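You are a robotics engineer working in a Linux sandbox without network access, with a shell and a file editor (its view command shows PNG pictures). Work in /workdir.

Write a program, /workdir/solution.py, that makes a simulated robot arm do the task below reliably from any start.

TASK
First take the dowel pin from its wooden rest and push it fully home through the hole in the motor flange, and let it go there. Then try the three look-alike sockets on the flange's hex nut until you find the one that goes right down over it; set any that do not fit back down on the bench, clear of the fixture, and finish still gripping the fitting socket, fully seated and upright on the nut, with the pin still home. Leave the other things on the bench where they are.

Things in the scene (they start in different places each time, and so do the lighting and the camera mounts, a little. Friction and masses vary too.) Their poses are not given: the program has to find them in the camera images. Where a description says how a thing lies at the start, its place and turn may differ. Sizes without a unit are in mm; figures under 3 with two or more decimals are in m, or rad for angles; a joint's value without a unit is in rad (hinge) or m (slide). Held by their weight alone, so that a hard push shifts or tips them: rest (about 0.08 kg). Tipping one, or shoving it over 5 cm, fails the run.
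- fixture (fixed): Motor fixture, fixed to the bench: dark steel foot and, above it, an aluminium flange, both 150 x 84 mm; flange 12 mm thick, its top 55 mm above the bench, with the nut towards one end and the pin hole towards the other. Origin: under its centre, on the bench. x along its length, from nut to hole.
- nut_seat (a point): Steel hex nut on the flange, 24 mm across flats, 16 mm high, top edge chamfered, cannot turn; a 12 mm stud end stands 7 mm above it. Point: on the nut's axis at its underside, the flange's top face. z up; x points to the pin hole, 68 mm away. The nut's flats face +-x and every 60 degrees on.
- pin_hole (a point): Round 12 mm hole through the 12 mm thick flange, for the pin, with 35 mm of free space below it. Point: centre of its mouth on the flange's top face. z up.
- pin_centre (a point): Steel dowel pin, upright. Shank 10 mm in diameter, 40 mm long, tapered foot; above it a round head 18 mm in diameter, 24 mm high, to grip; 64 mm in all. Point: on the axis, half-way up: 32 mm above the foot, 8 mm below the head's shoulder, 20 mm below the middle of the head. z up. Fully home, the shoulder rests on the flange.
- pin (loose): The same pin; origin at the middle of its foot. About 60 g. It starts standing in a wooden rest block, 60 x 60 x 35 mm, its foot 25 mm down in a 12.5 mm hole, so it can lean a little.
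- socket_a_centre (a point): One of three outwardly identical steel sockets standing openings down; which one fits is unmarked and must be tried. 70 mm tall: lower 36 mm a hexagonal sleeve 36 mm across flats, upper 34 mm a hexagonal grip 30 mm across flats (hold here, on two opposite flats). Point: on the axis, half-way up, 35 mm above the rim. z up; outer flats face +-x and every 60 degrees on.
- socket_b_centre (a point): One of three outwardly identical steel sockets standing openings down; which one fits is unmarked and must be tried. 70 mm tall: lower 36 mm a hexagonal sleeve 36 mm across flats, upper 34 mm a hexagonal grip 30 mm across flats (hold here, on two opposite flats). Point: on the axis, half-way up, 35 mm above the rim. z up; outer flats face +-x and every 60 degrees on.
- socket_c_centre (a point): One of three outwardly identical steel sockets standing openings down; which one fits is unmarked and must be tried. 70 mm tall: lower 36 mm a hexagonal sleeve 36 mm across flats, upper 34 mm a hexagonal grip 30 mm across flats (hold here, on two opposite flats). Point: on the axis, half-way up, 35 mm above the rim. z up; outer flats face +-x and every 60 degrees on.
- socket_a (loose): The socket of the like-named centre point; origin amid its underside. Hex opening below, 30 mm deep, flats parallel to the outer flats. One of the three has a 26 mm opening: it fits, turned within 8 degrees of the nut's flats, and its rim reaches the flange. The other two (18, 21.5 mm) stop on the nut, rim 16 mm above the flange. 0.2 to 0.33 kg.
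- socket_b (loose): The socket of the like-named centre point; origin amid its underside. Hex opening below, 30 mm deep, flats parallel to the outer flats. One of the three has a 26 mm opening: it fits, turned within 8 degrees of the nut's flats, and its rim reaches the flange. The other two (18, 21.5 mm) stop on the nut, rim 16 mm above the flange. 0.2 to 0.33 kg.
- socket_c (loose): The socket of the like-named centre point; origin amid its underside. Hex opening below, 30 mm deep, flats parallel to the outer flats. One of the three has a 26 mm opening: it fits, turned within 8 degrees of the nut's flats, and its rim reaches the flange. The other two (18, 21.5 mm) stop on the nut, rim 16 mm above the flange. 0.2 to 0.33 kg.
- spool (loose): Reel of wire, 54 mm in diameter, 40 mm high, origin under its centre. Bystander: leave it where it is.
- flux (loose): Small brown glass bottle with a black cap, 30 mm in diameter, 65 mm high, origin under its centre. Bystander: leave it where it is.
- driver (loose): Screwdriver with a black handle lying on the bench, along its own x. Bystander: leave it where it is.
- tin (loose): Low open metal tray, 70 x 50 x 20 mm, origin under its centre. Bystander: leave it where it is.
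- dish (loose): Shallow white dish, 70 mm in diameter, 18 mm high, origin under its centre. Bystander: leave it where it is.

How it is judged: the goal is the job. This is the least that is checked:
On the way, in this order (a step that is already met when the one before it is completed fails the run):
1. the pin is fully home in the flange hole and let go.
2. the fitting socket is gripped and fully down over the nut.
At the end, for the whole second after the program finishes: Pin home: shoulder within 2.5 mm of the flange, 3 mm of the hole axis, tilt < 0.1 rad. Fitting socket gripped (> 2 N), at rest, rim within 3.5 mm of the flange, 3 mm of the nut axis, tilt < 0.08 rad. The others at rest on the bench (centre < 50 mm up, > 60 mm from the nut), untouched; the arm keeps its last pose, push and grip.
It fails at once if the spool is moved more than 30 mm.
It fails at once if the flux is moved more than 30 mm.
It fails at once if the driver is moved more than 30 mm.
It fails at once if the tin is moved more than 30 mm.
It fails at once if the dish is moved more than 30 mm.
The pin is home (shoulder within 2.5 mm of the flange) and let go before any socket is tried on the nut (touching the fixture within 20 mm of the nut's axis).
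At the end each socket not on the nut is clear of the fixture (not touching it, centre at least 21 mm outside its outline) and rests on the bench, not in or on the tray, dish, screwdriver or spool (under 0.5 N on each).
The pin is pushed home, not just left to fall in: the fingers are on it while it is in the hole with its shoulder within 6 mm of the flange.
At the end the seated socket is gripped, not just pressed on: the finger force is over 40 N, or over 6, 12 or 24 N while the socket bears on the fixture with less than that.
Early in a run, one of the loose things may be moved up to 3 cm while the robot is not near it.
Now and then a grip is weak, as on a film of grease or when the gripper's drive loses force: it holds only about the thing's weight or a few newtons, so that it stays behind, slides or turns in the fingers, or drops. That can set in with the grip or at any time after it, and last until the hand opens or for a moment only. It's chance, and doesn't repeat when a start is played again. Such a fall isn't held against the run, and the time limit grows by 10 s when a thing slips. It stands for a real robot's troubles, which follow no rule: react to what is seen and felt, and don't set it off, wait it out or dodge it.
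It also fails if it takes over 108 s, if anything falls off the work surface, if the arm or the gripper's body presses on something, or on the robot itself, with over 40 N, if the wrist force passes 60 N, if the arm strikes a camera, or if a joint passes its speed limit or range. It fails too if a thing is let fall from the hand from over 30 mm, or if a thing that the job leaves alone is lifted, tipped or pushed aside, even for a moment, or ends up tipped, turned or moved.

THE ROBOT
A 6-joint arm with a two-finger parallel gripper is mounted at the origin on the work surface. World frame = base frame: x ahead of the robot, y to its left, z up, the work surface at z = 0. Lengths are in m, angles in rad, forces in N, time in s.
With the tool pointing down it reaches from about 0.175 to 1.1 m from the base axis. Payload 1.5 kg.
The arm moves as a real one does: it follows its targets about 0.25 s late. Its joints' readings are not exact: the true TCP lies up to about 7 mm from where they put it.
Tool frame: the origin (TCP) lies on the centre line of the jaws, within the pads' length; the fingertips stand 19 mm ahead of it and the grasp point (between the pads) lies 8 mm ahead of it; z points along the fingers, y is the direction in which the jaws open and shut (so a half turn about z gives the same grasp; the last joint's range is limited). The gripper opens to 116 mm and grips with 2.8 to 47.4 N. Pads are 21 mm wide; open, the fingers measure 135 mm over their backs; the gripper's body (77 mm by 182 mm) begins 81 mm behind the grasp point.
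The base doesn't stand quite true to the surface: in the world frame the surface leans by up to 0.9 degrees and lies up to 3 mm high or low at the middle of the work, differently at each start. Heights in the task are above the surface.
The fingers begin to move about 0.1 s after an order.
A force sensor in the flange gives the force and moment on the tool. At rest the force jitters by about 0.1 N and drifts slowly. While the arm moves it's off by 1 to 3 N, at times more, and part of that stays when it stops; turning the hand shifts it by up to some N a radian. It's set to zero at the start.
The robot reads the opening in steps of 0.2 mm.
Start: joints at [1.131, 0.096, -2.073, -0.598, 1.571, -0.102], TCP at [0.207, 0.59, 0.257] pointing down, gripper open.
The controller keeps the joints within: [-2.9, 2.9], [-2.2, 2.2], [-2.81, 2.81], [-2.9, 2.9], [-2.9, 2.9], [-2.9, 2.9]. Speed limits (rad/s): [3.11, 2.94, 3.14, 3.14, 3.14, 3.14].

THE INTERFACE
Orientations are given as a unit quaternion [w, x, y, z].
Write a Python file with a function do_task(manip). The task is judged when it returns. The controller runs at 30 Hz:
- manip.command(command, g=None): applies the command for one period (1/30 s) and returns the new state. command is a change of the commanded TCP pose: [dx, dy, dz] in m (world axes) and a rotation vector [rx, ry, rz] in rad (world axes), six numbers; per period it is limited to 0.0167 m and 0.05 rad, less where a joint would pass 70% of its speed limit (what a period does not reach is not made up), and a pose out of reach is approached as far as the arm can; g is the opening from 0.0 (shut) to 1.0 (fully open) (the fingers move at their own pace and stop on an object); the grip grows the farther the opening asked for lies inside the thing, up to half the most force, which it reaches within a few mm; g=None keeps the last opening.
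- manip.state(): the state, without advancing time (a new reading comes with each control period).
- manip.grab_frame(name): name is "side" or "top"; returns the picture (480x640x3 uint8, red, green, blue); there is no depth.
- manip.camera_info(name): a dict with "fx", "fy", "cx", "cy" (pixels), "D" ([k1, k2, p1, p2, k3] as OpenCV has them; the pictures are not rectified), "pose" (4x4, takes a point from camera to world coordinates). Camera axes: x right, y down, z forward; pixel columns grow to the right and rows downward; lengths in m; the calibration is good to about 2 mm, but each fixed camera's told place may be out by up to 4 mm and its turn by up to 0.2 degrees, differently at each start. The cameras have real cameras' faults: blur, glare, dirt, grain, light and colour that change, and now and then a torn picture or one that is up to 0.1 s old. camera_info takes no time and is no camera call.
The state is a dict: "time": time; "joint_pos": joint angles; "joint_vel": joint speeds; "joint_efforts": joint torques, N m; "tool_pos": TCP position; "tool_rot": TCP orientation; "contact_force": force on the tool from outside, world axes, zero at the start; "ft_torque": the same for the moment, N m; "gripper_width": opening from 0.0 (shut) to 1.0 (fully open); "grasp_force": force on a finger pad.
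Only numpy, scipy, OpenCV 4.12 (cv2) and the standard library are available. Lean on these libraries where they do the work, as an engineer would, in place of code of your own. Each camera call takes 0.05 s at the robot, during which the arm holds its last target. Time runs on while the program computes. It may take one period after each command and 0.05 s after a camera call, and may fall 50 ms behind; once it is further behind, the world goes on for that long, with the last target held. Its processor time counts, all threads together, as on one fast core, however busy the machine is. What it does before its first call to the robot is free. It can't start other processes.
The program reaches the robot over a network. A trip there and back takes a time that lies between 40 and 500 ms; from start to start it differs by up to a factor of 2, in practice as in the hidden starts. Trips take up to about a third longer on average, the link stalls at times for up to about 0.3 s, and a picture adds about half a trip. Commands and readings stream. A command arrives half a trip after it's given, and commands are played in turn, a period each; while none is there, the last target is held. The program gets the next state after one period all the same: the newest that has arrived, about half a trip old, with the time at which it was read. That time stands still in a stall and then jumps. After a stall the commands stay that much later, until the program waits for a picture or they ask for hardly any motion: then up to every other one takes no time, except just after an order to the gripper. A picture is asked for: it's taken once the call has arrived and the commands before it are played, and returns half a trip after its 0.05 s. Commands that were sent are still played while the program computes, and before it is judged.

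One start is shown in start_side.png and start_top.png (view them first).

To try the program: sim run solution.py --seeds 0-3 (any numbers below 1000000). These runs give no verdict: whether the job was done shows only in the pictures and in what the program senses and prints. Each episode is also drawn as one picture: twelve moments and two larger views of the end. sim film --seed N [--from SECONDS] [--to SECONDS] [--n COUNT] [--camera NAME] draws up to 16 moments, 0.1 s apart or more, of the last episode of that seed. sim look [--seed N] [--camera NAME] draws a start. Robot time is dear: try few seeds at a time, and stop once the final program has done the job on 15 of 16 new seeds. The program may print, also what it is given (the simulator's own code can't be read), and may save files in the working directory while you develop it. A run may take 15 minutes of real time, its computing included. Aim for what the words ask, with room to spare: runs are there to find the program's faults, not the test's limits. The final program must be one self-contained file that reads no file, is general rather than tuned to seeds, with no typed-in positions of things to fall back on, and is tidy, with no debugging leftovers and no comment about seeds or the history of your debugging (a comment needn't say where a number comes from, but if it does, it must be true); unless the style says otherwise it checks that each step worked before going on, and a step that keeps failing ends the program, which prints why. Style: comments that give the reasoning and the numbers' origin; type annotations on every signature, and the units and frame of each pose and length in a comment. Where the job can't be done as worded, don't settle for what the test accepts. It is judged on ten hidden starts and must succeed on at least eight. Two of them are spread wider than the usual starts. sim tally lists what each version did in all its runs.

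View /workdir/start_side.png

View /workdir/start_top.png

```bash
cd /workdir; ls -la; sim --help; python3 -V; nproc
```

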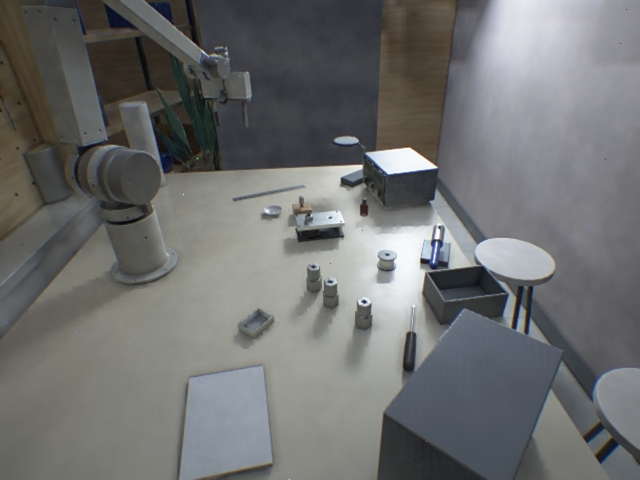

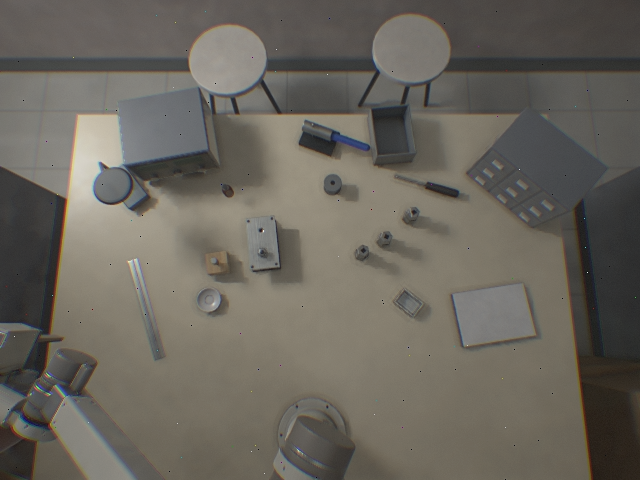

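```text
total 720
drwxr-xr-x  3 agent agent   4096 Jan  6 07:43 .
drwxr-xr-x 23 root  root    4096 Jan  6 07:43 ..
drwxr-xr-x  2 agent agent   4096 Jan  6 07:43 pics
-rw-r--r--  1 agent agent 356334 Jan  1  1970 start_side.png
-rw-r--r--  1 agent agent 366373 Jan  1  1970 start_top.png
usage: sim [-h] {run,look,film,tally} ...

positional arguments:
  {run,look,film,tally}

options:
  -h, --help            show this help message and exit
Python 3.13.15
4
```

```bash
cd /workdir; sim run --help; sim look --help; sim film --help; sim tally --help; ls pics; python3 -c "
import cv2
for n,(x,y) in {'top':(180,160),'side':(225,170)}.items():
    im=cv2.imread(f'start_{n}.png')
    cv2.imwrite(f'/tmp/z_{n}.png',cv2.resize(im[y:y+180,x:x+260],None,fx=5,fy=5,interpolation=cv2.INTER_CUBIC))
"; pip list 2>/dev/null
```

View /tmp/z_top.png

View /tmp/z_side.png

```text
usage: sim run [-h] [--seeds SEEDS] [--film] program

positional arguments:
  program

options:
  -h, --help     show this help message and exit
  --seeds SEEDS
  --film
usage: sim look [-h] [--seed SEED] [--camera CAMERA]

options:
  -h, --help       show this help message and exit
  --seed SEED
  --camera CAMERA
usage: sim film [-h] [--seed SEED] [--from START] [--to STOP] [--n N]
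                [--camera CAMERA]

options:
  -h, --help       show this help message and exit
  --seed SEED
  --from START
  --to STOP
  --n N
  --camera CAMERA
usage: sim tally [-h] [program]

positional arguments:
  program

options:
  -h, --help  show this help message and exit
```

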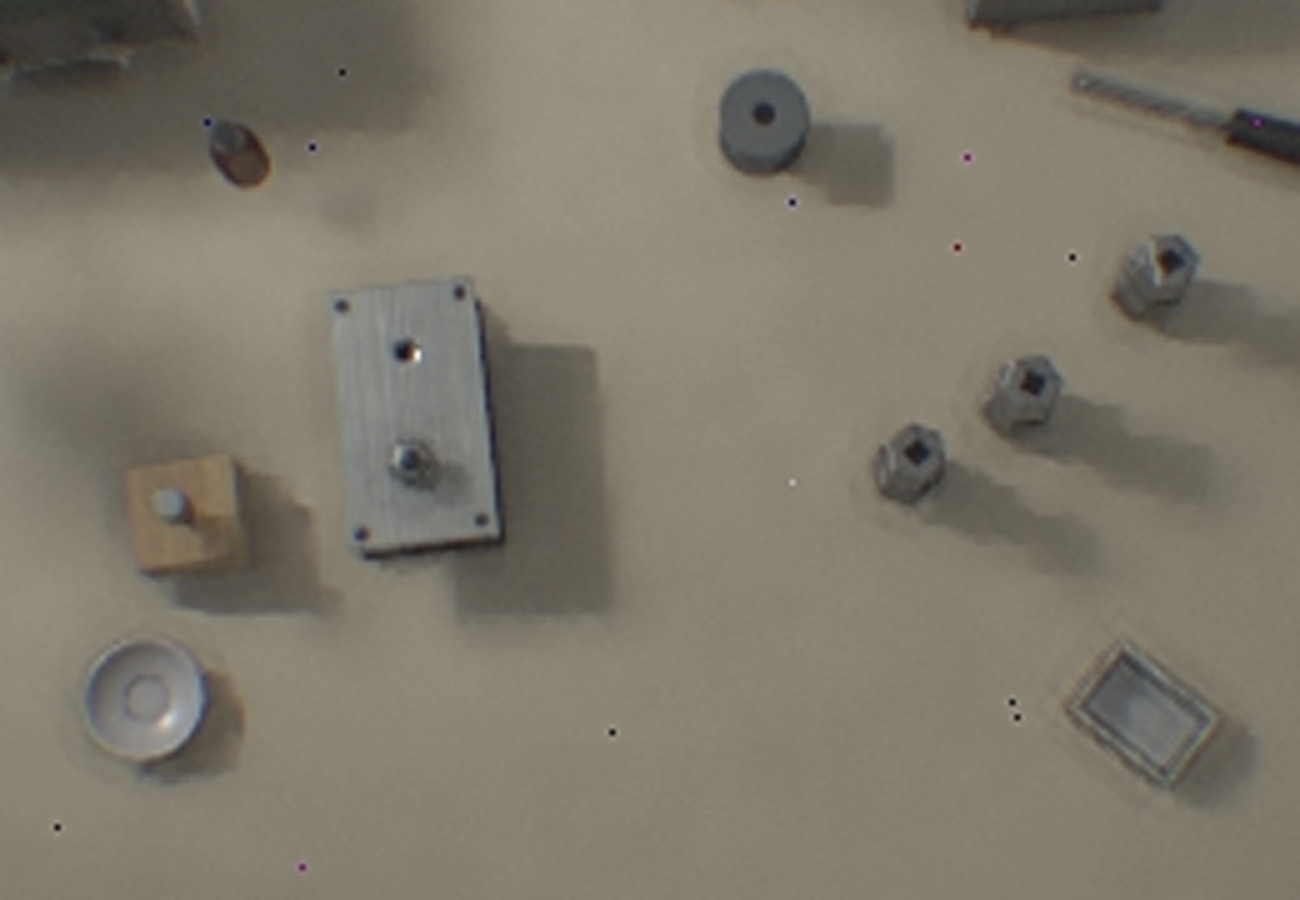

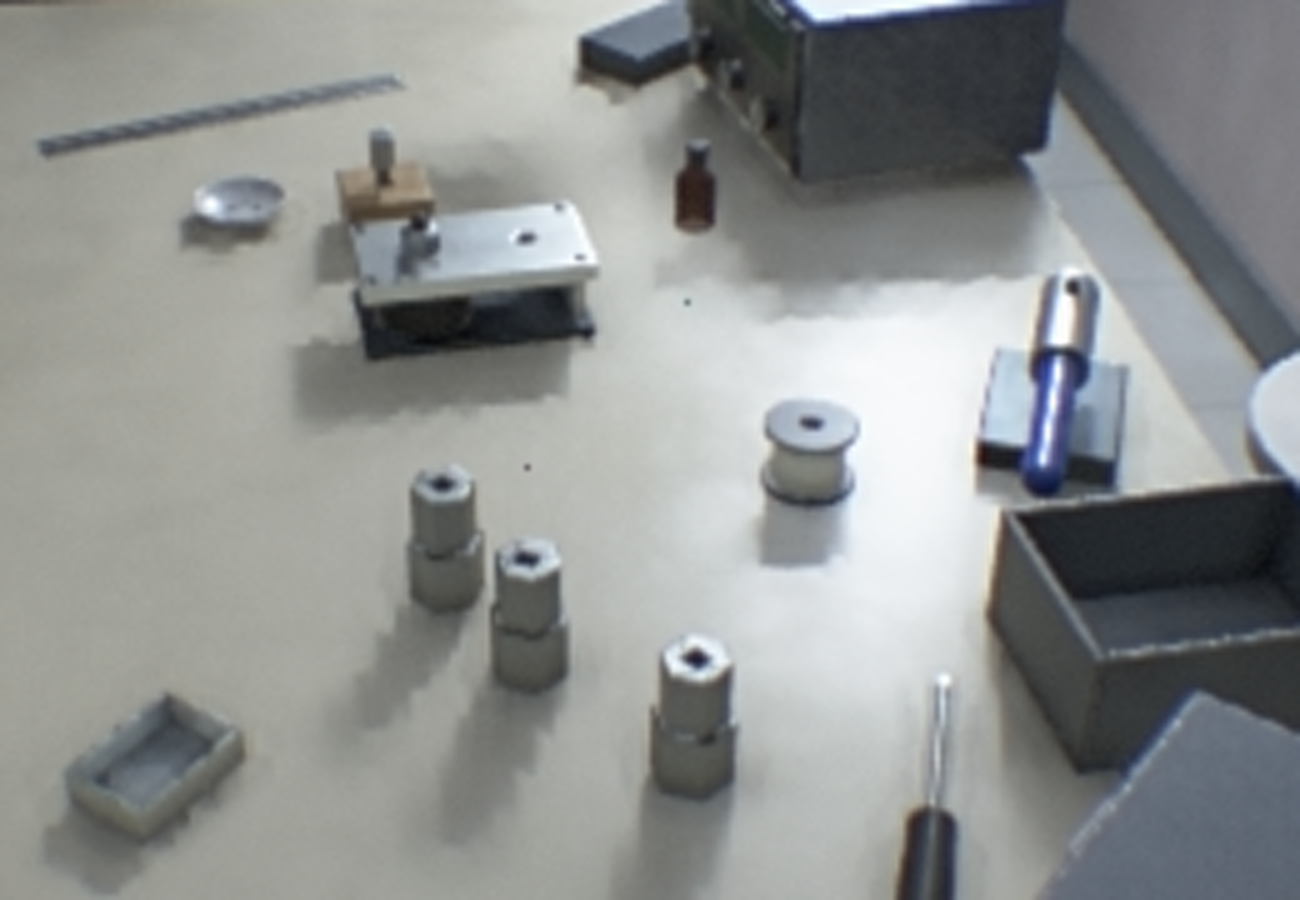

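```bash
cd /workdir; time sim look --seed 1; time sim look --seed 2 --camera top; ls -la pics
```

```text
picture: /workdir/pics/look_1.png
picture: /workdir/pics/look_2.png
total 916
drwxr-xr-x 2 agent agent   4096 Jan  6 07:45 .
drwxr-xr-x 3 agent agent   4096 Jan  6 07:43 ..
-rw-r--r-- 1 agent agent 363749 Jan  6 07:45 look_1.png
-rw-r--r-- 1 agent agent 561979 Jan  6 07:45 look_2.png

real	0m2.340s
user	0m0.023s
sys	0m0.008s

real	0m1.788s
user	0m0.029s
sys	0m0.000s
```

```bash
cd /workdir; mkdir -p looks; for s in $(seq 0 47); do for c in top side; do sim look --seed $s --camera $c >/dev/null; mv pics/look_$s.png looks/${c}_$s.png; done; done; python3 -c "
import cv2,numpy as np
print(cv2.imread('looks/top_0.png').shape)
for c in ['top','side']:
  for k in range(4):
    ims=[cv2.resize(cv2.imread(f'looks/{c}_{s}.png'),(640,480)) for s in range(12*k,12*k+12)]
    cv2.imwrite(f'/tmp/m_{c}{k}.png',np.vstack([np.hstack(ims[i*3:i*3+3]) for i in range(4)]))
"
```

View /tmp/m_top0.png

View /tmp/m_side0.png

```text
mv: cannot stat 'pics/look_0.png': No such file or directory
mv: cannot stat 'pics/look_0.png': No such file or directory
mv: cannot stat 'pics/look_1.png': No such file or directory
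mv: cannot stat 'pics/look_2.png': No such file or directory
mv: cannot stat 'pics/look_3.png': No such file or directory
mv: cannot stat 'pics/look_4.png': No such file or directory
mv: cannot stat 'pics/look_5.png': No such file or directory
mv: cannot stat 'pics/look_6.png': No such file or directory
mv: cannot stat 'pics/look_7.png': No such file or directory
mv: cannot stat 'pics/look_8.png': No such file or directory
mv: cannot stat 'pics/look_9.png': No such file or directory
mv: cannot stat 'pics/look_10.png': No such file or directory
mv: cannot stat 'pics/look_11.png': No such file or directory
mv: cannot stat 'pics/look_12.png': No such file or directory
mv: cannot stat 'pics/look_13.png': No such file or directory
mv: cannot stat 'pics/look_14.png': No such file or directory
mv: cannot stat 'pics/look_15.png': No such file or directory
mv: cannot stat 'pics/look_16.png': No such file or directory
mv: cannot stat 'pics/look_17.png': No such file or directory
mv: cannot stat 'pics/look_18.png': No such file or directory
mv: cannot stat 'pics/look_19.png': No such file or directory
mv: cannot stat 'pics/look_20.png': No such file or directory
mv: cannot stat 'pics/look_21.png': No such file or directory
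mv: cannot stat 'pics/look_22.png': No such file or directory
mv: cannot stat 'pics/look_23.png': No such file or directory
mv: cannot stat 'pics/look_24.png': No such file or directory
mv: cannot stat 'pics/look_25.png': No such file or directory
mv: cannot stat 'pics/look_26.png': No such file or directory
mv: cannot stat 'pics/look_27.png': No such file or directory
mv: cannot stat 'pics/look_28.png': No such file or directory
mv: cannot stat 'pics/look_29.png': No such file or directory
mv: cannot stat 'pics/look_30.png': No such file or directory
mv: cannot stat 'pics/look_31.png': No such file or directory
mv: cannot stat 'pics/look_32.png': No such file or directory
mv: cannot stat 'pics/look_33.png': No such file or directory
mv: cannot stat 'pics/look_34.png': No such file or directory
mv: cannot stat 'pics/look_35.png': No such file or directory
mv: cannot stat 'pics/look_36.png': No such file or directory
mv: cannot stat 'pics/look_37.png': No such file or directory
mv: cannot stat 'pics/look_38.png': No such file or directory
mv: cannot stat 'pics/look_39.png': No such file or directory
mv: cannot stat 'pics/look_40.png': No such file or directory
mv: cannot stat 'pics/look_41.png': No such file or directory
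mv: cannot stat 'pics/look_42.png': No such file or directory
mv: cannot stat 'pics/look_43.png': No such file or directory
mv: cannot stat 'pics/look_44.png': No such file or directory
mv: cannot stat 'pics/look_45.png': No such file or directory
mv: cannot stat 'pics/look_46.png': No such file or directory
mv: cannot stat 'pics/look_47.png': No such file or directory
[ WARN:0@0.006] global loadsave.cpp:275 findDecoder imread_('looks/top_0.png'): can't open/read file: check file path/integrity
Traceback (most recent call last):
  File "<string>", line 3, in <module>
    print(cv2.imread('looks/top_0.png').shape)
          ^^^^^^^^^^^^^^^^^^^^^^^^^^^^^^^^^^^
AttributeError: 'NoneType' object has no attribute 'shape'
```

```text
The path /tmp/m_top0.png does not exist. Please provide a valid path.
```

```text
The path /tmp/m_side0.png does not exist. Please provide a valid path.
```

```bash
cd /workdir; ls pics | wc -l; ls -t pics | head -3;  ls looks | wc -l; rm -f looks/* pics/look_*; for s in $(seq 0 47); do for c in top side; do f=$(sim look --seed $s --camera $c | sed 's/picture: //'); mv $f looks/${c}_$s.png; done; done; python3 -c "
import cv2,numpy as np
print(cv2.imread('looks/top_0.png').shape)
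for c in ['top','side']:
  for k in range(4):
    ims=[cv2.resize(cv2.imread(f'looks/{c}_{s}.png'),(640,480)) for s in range(12*k,12*k+12)]
    cv2.imwrite(f'/tmp/m_{c}{k}.png',np.vstack([np.hstack(ims[i*3:i*3+3]) for i in range(4)]))
"
```

View /tmp/m_top0.png

View /tmp/m_side0.png

```text
51
look_98.png
look_97.png
look_96.png
47
(480, 640, 3)
```

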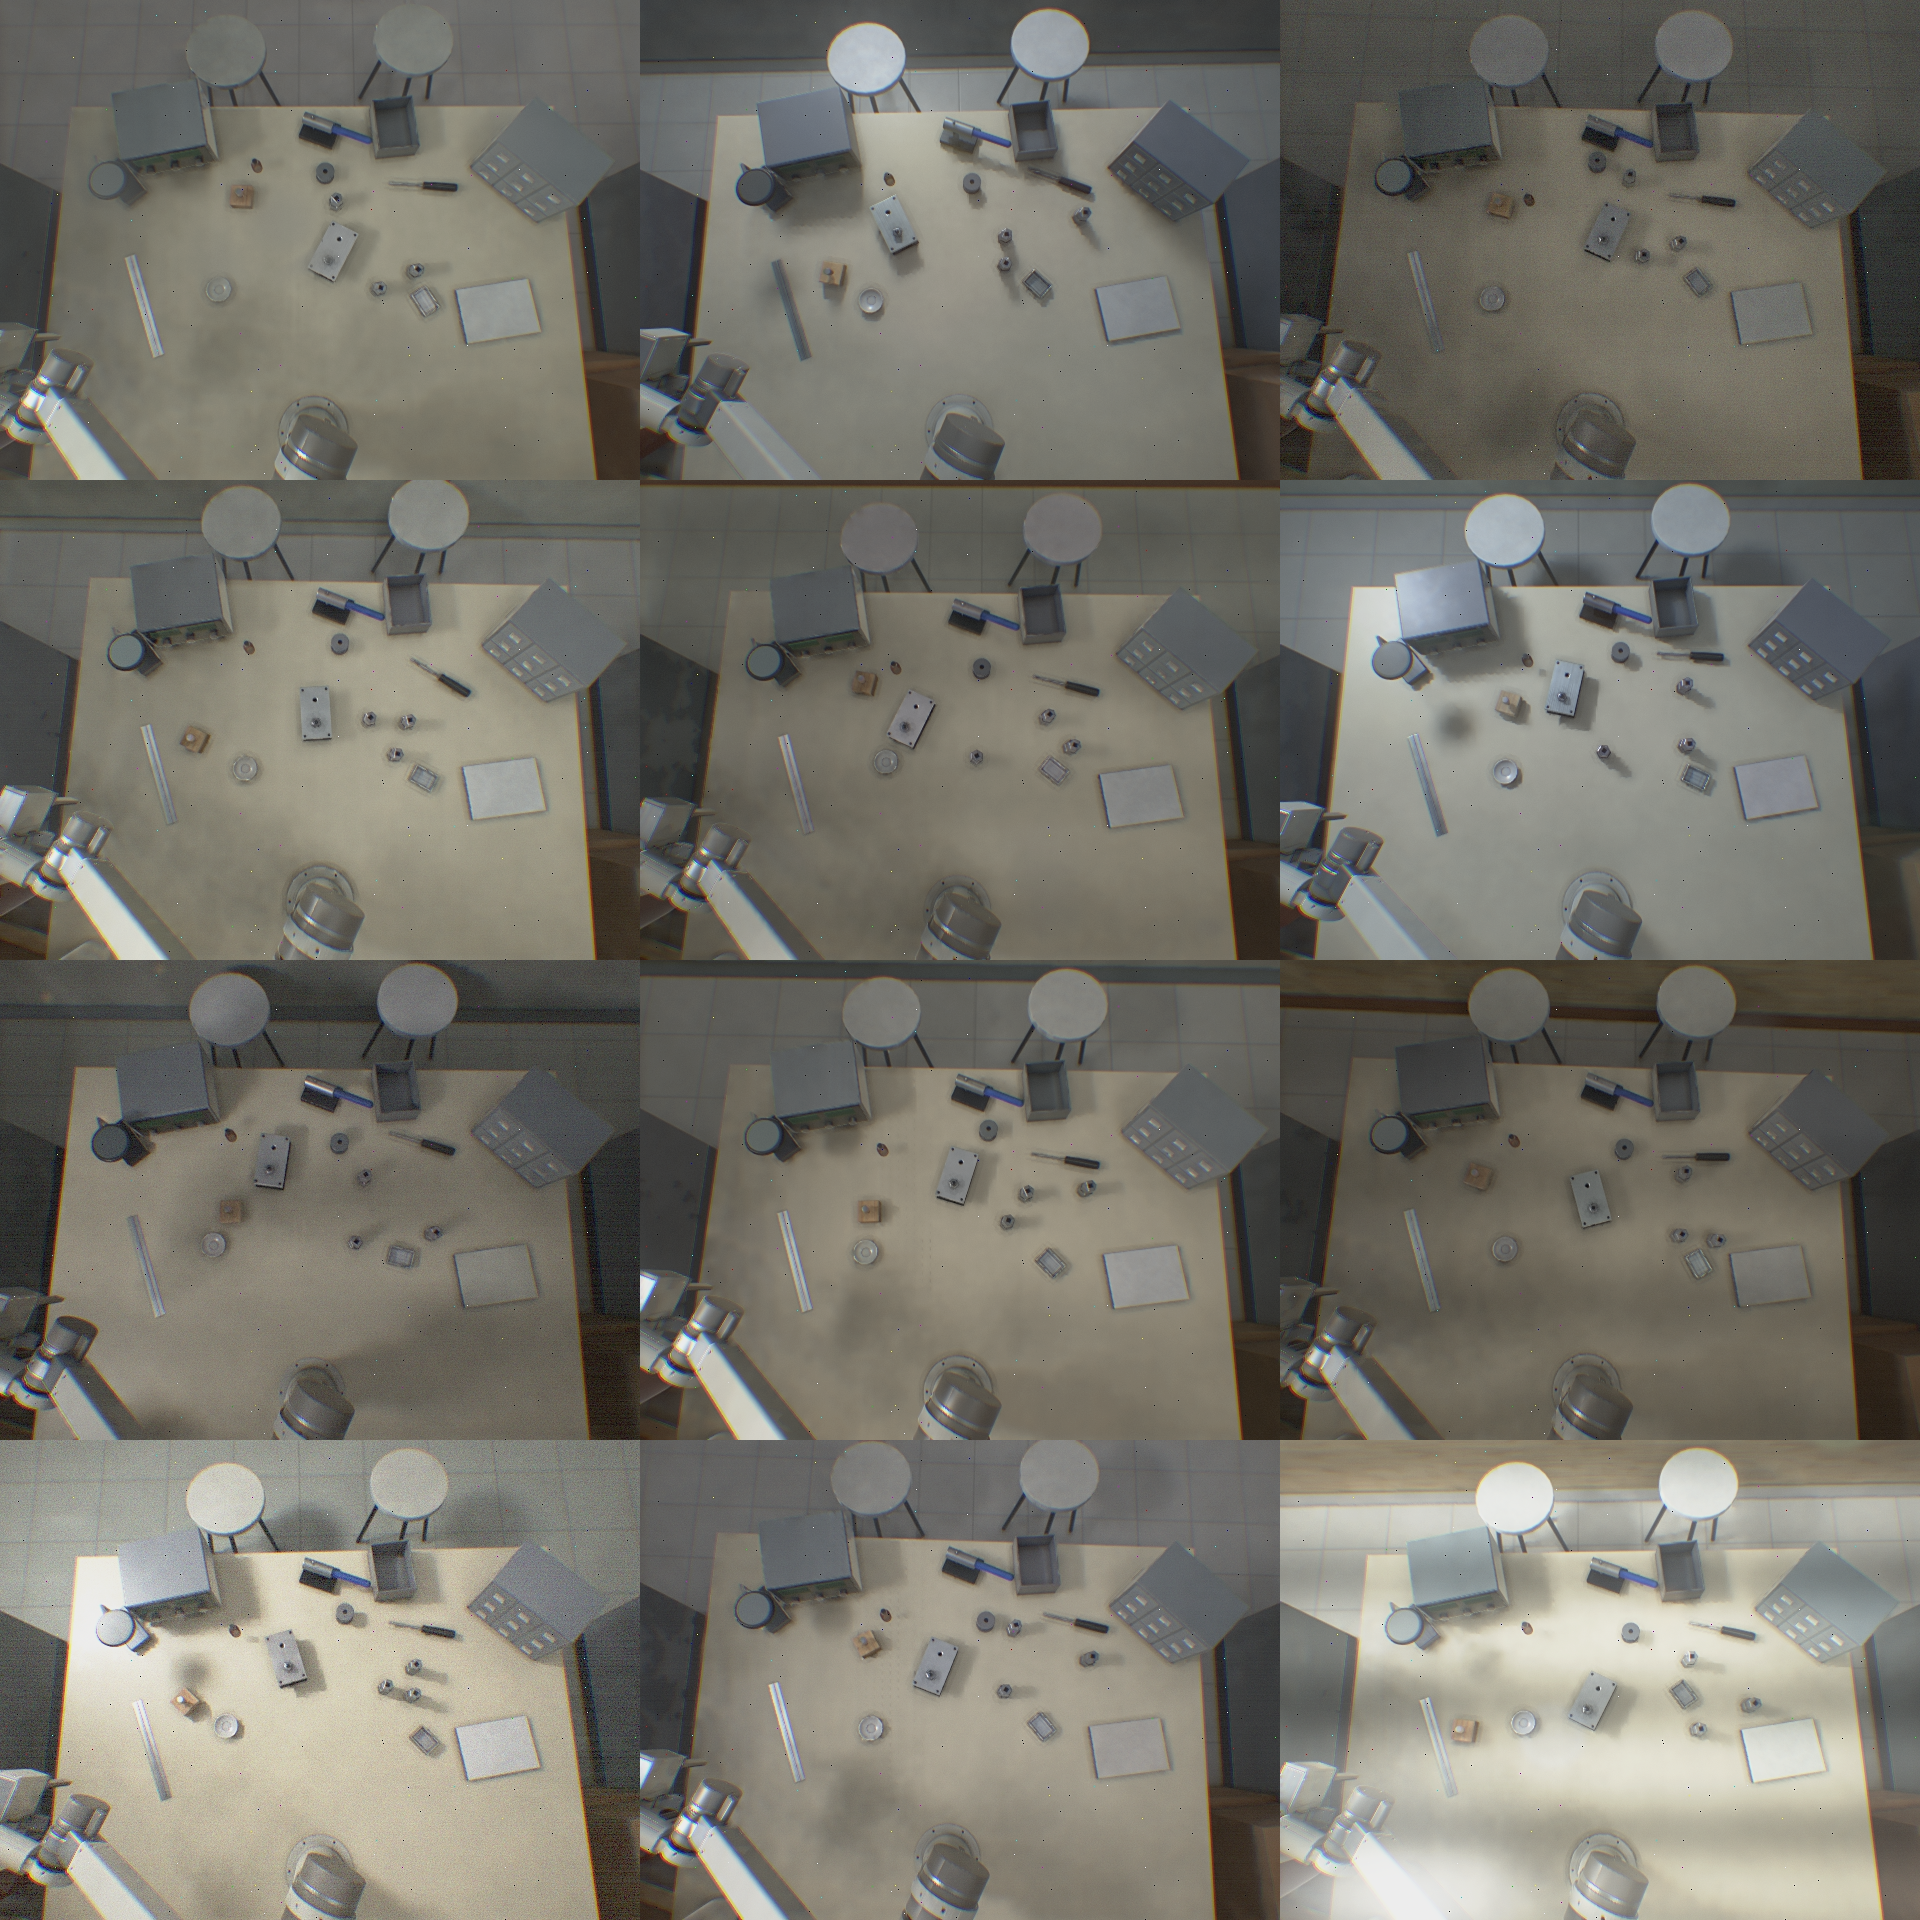

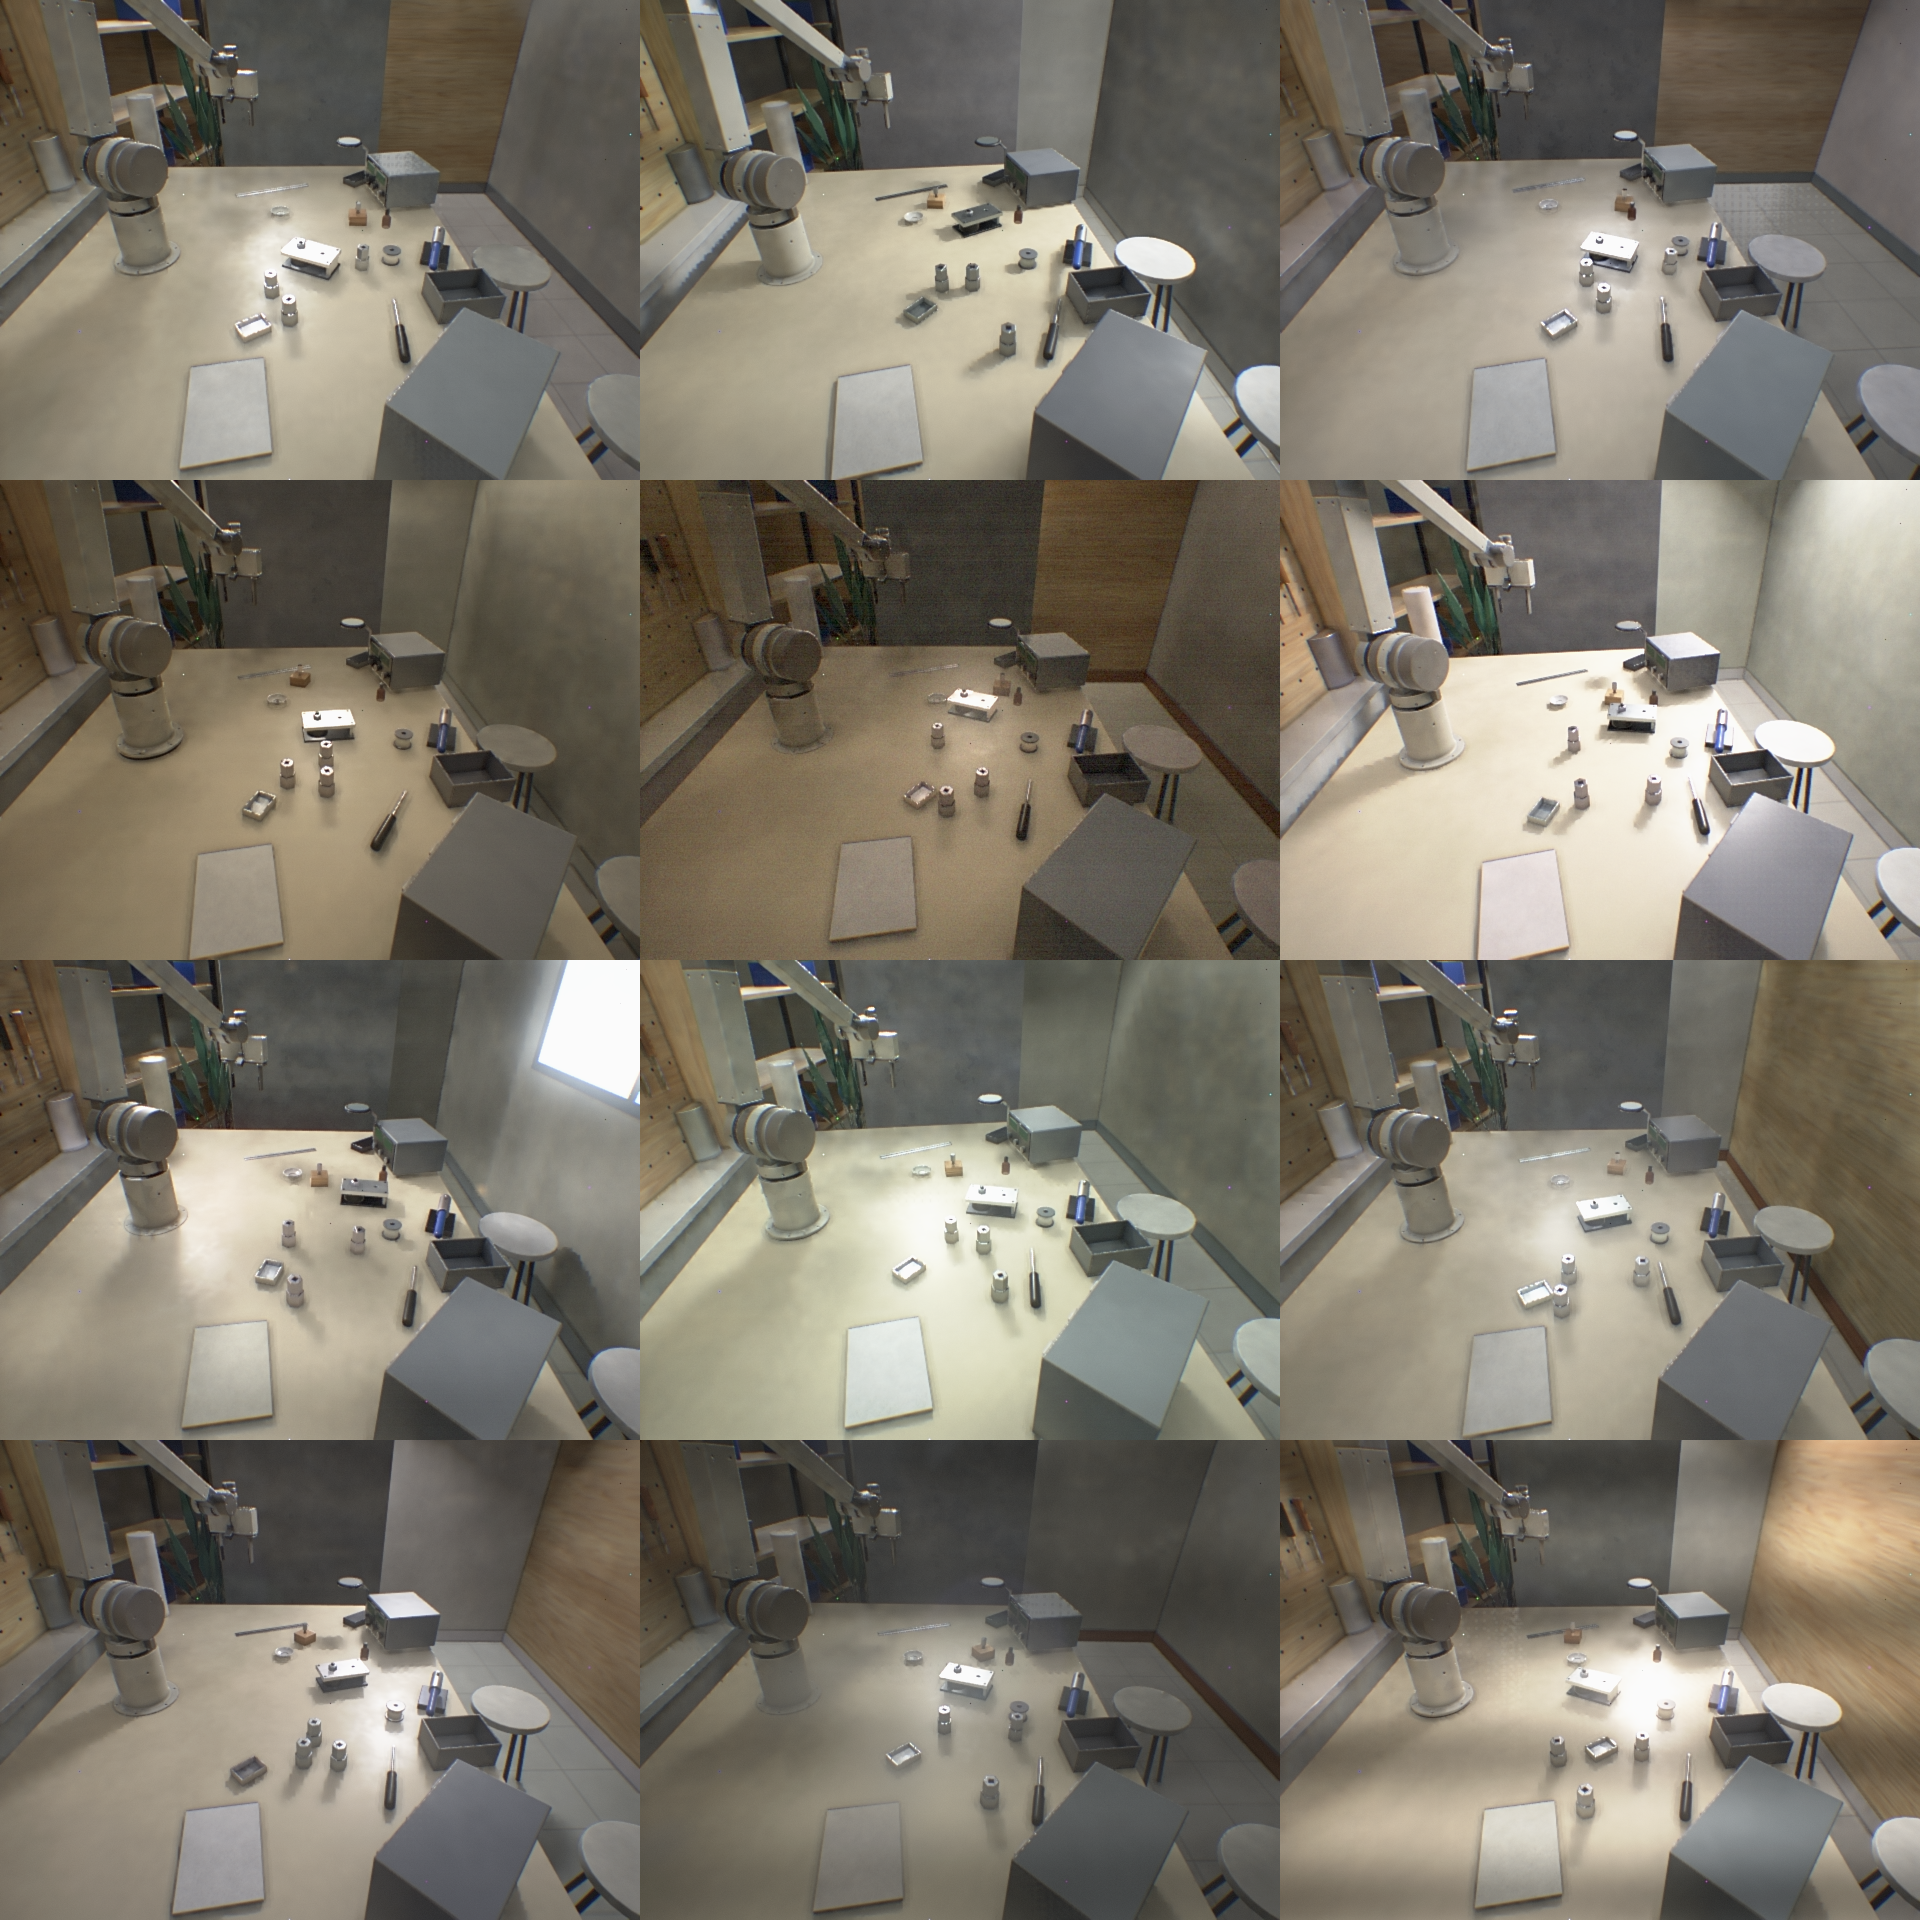

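```bash
cd /workdir; mkdir -p data dev; cat > dev/collect.py <<'E'
import numpy as np, pickle, time, os
def do_task(m):
    d={'info':{c:m.camera_info(c) for c in('top','side')},'top':[],'side':[],'st':[m.state()]}
    for i in range(3):
        for c in('top','side'):
            d[c].append(m.grab_frame(c)); d['st'].append(m.state())
    for i in range(5): d['st'].append(m.command([0]*6))
    print([round(s['time'],3) for s in d['st']])
    n=len(os.listdir('/workdir/data'))
    if n==0: print(d['info'],d['st'][-1])
    pickle.dump(d,open(f'/workdir/data/c_{time.time():.3f}.pkl','wb'))
E
time sim run dev/collect.py --seeds 0-3; ls data pics
```

```text
seed 0: ran (2.87 s)
  peaks (forces smoothed over 0.04 s; joint_speed as a share of its limit): {'wrist_N': 0.03, 'joint_speed': 0.0}
  printed:
    [0.0, 0.158, 0.375, 0.608, 0.833, 1.058, 1.283, 1.308, 1.342, 1.383, 1.408, 1.45]
    {'top': {'fx': 412.17999999999995, 'fy': 412.17999999999995, 'cx': 319.5, 'cy': 239.5, 'D': array([-0.,  0.,  0.,  0.,  0.]), 'pose': array([[-0.0058755 , -0.98312675,  0.18283125,  0.30916867],
           [-0.99996214,  0.00694982,  0.00523583, -0.02414976],
           [-0.00641813, -0.18279356, -0.98313037,  1.18781961],
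           [ 0.        ,  0.        ,  0.        ,  1.        ]])}, 'side': {'fx': 392.41, 'fy': 391.91, 'cx': 322.59, 'cy': 239.52, 'D': array([-5.412e-02,  6.110e-02, -9.800e-04, -9.000e-05, -2.060e-02]), 'pose': array([[ 0.99898777, -0.01530004,  0.04230053,  0.47335513],
           [-0.04416133, -0.5124498 ,  0.85758089, -0.99332867],
           [ 0.00855588, -0.85858087, -0.51260676,  0.65015632],
           [ 0.        ,  0.        ,  0.        ,  1.        ]])}} {'time': 1.45, 'joint_pos': array([ 1.13050494,  0.09602121, -2.07383822, -0.5974747 ,  1.57080818,
           -0.10249678]), 'joint_vel': array([-3.79865340e-05, -8.31559863e-05,  4.28962279e-04,  1.35724660e-04,
           -6.31786489e-04,  1.54615433e-03]), 'joint_efforts': array([-3.59172491e-02, -3.28851133e+01,  1.63752518e+01, -2.36967498e+00,
           -1.79946283e-02, -1.09014200e-02]), 'tool_pos': array([0.2069613 , 0.58926257, 0.25667554]), 'tool_rot': array([ 3.85325864e-04,  8.15906339e-01,  5.78183548e-01, -6.94492002e-04]), 'contact_force': array([-0.03724934,  0.06684706,  0.08481147]), 'ft_torque': array([ 0.00433588, -0.00010473,  0.00582987]), 'grasp_force': 0.0, 'gripper_width': 1.0006033442509914}
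seed 1: ran (3.0 s)
  peaks (forces smoothed over 0.04 s; joint_speed as a share of its limit): {'wrist_N': 0.03, 'joint_speed': 0.0}
  printed:
    [0.0, 0.175, 0.433, 0.675, 0.908, 1.15, 1.392, 1.442, 1.467, 1.5, 1.533, 1.567]
seed 2: ran (3.22 s)
  peaks (forces smoothed over 0.04 s; joint_speed as a share of its limit): {'wrist_N': 0.03, 'joint_speed': 0.0}
  printed:
    [0.0, 0.2, 0.475, 0.75, 1.033, 1.3, 1.592, 1.625, 1.658, 1.692, 1.733, 1.758]
seed 3: ran (3.1 s)
  peaks (forces smoothed over 0.04 s; joint_speed as a share of its limit): {'wrist_N': 0.02, 'joint_speed': 0.0}
  printed:
    [0.0, 0.183, 0.45, 0.7, 0.95, 1.208, 1.483, 1.517, 1.55, 1.575, 1.617, 1.642]
seed 0 drawn, picture: /workdir/pics/film_4_0.png
seed 1 drawn, picture: /workdir/pics/film_4_1.png
seed 2 drawn, picture: /workdir/pics/film_4_2.png
seed 3 drawn, picture: /workdir/pics/film_4_3.png
4 run
data:
c_1799221724.254.pkl
c_1799221724.294.pkl
c_1799221724.299.pkl
c_1799221724.480.pkl

pics:
film_4_0.png
film_4_1.png
film_4_2.png
film_4_3.png

real	0m7.808s
user	0m0.025s
sys	0m0.004s
```

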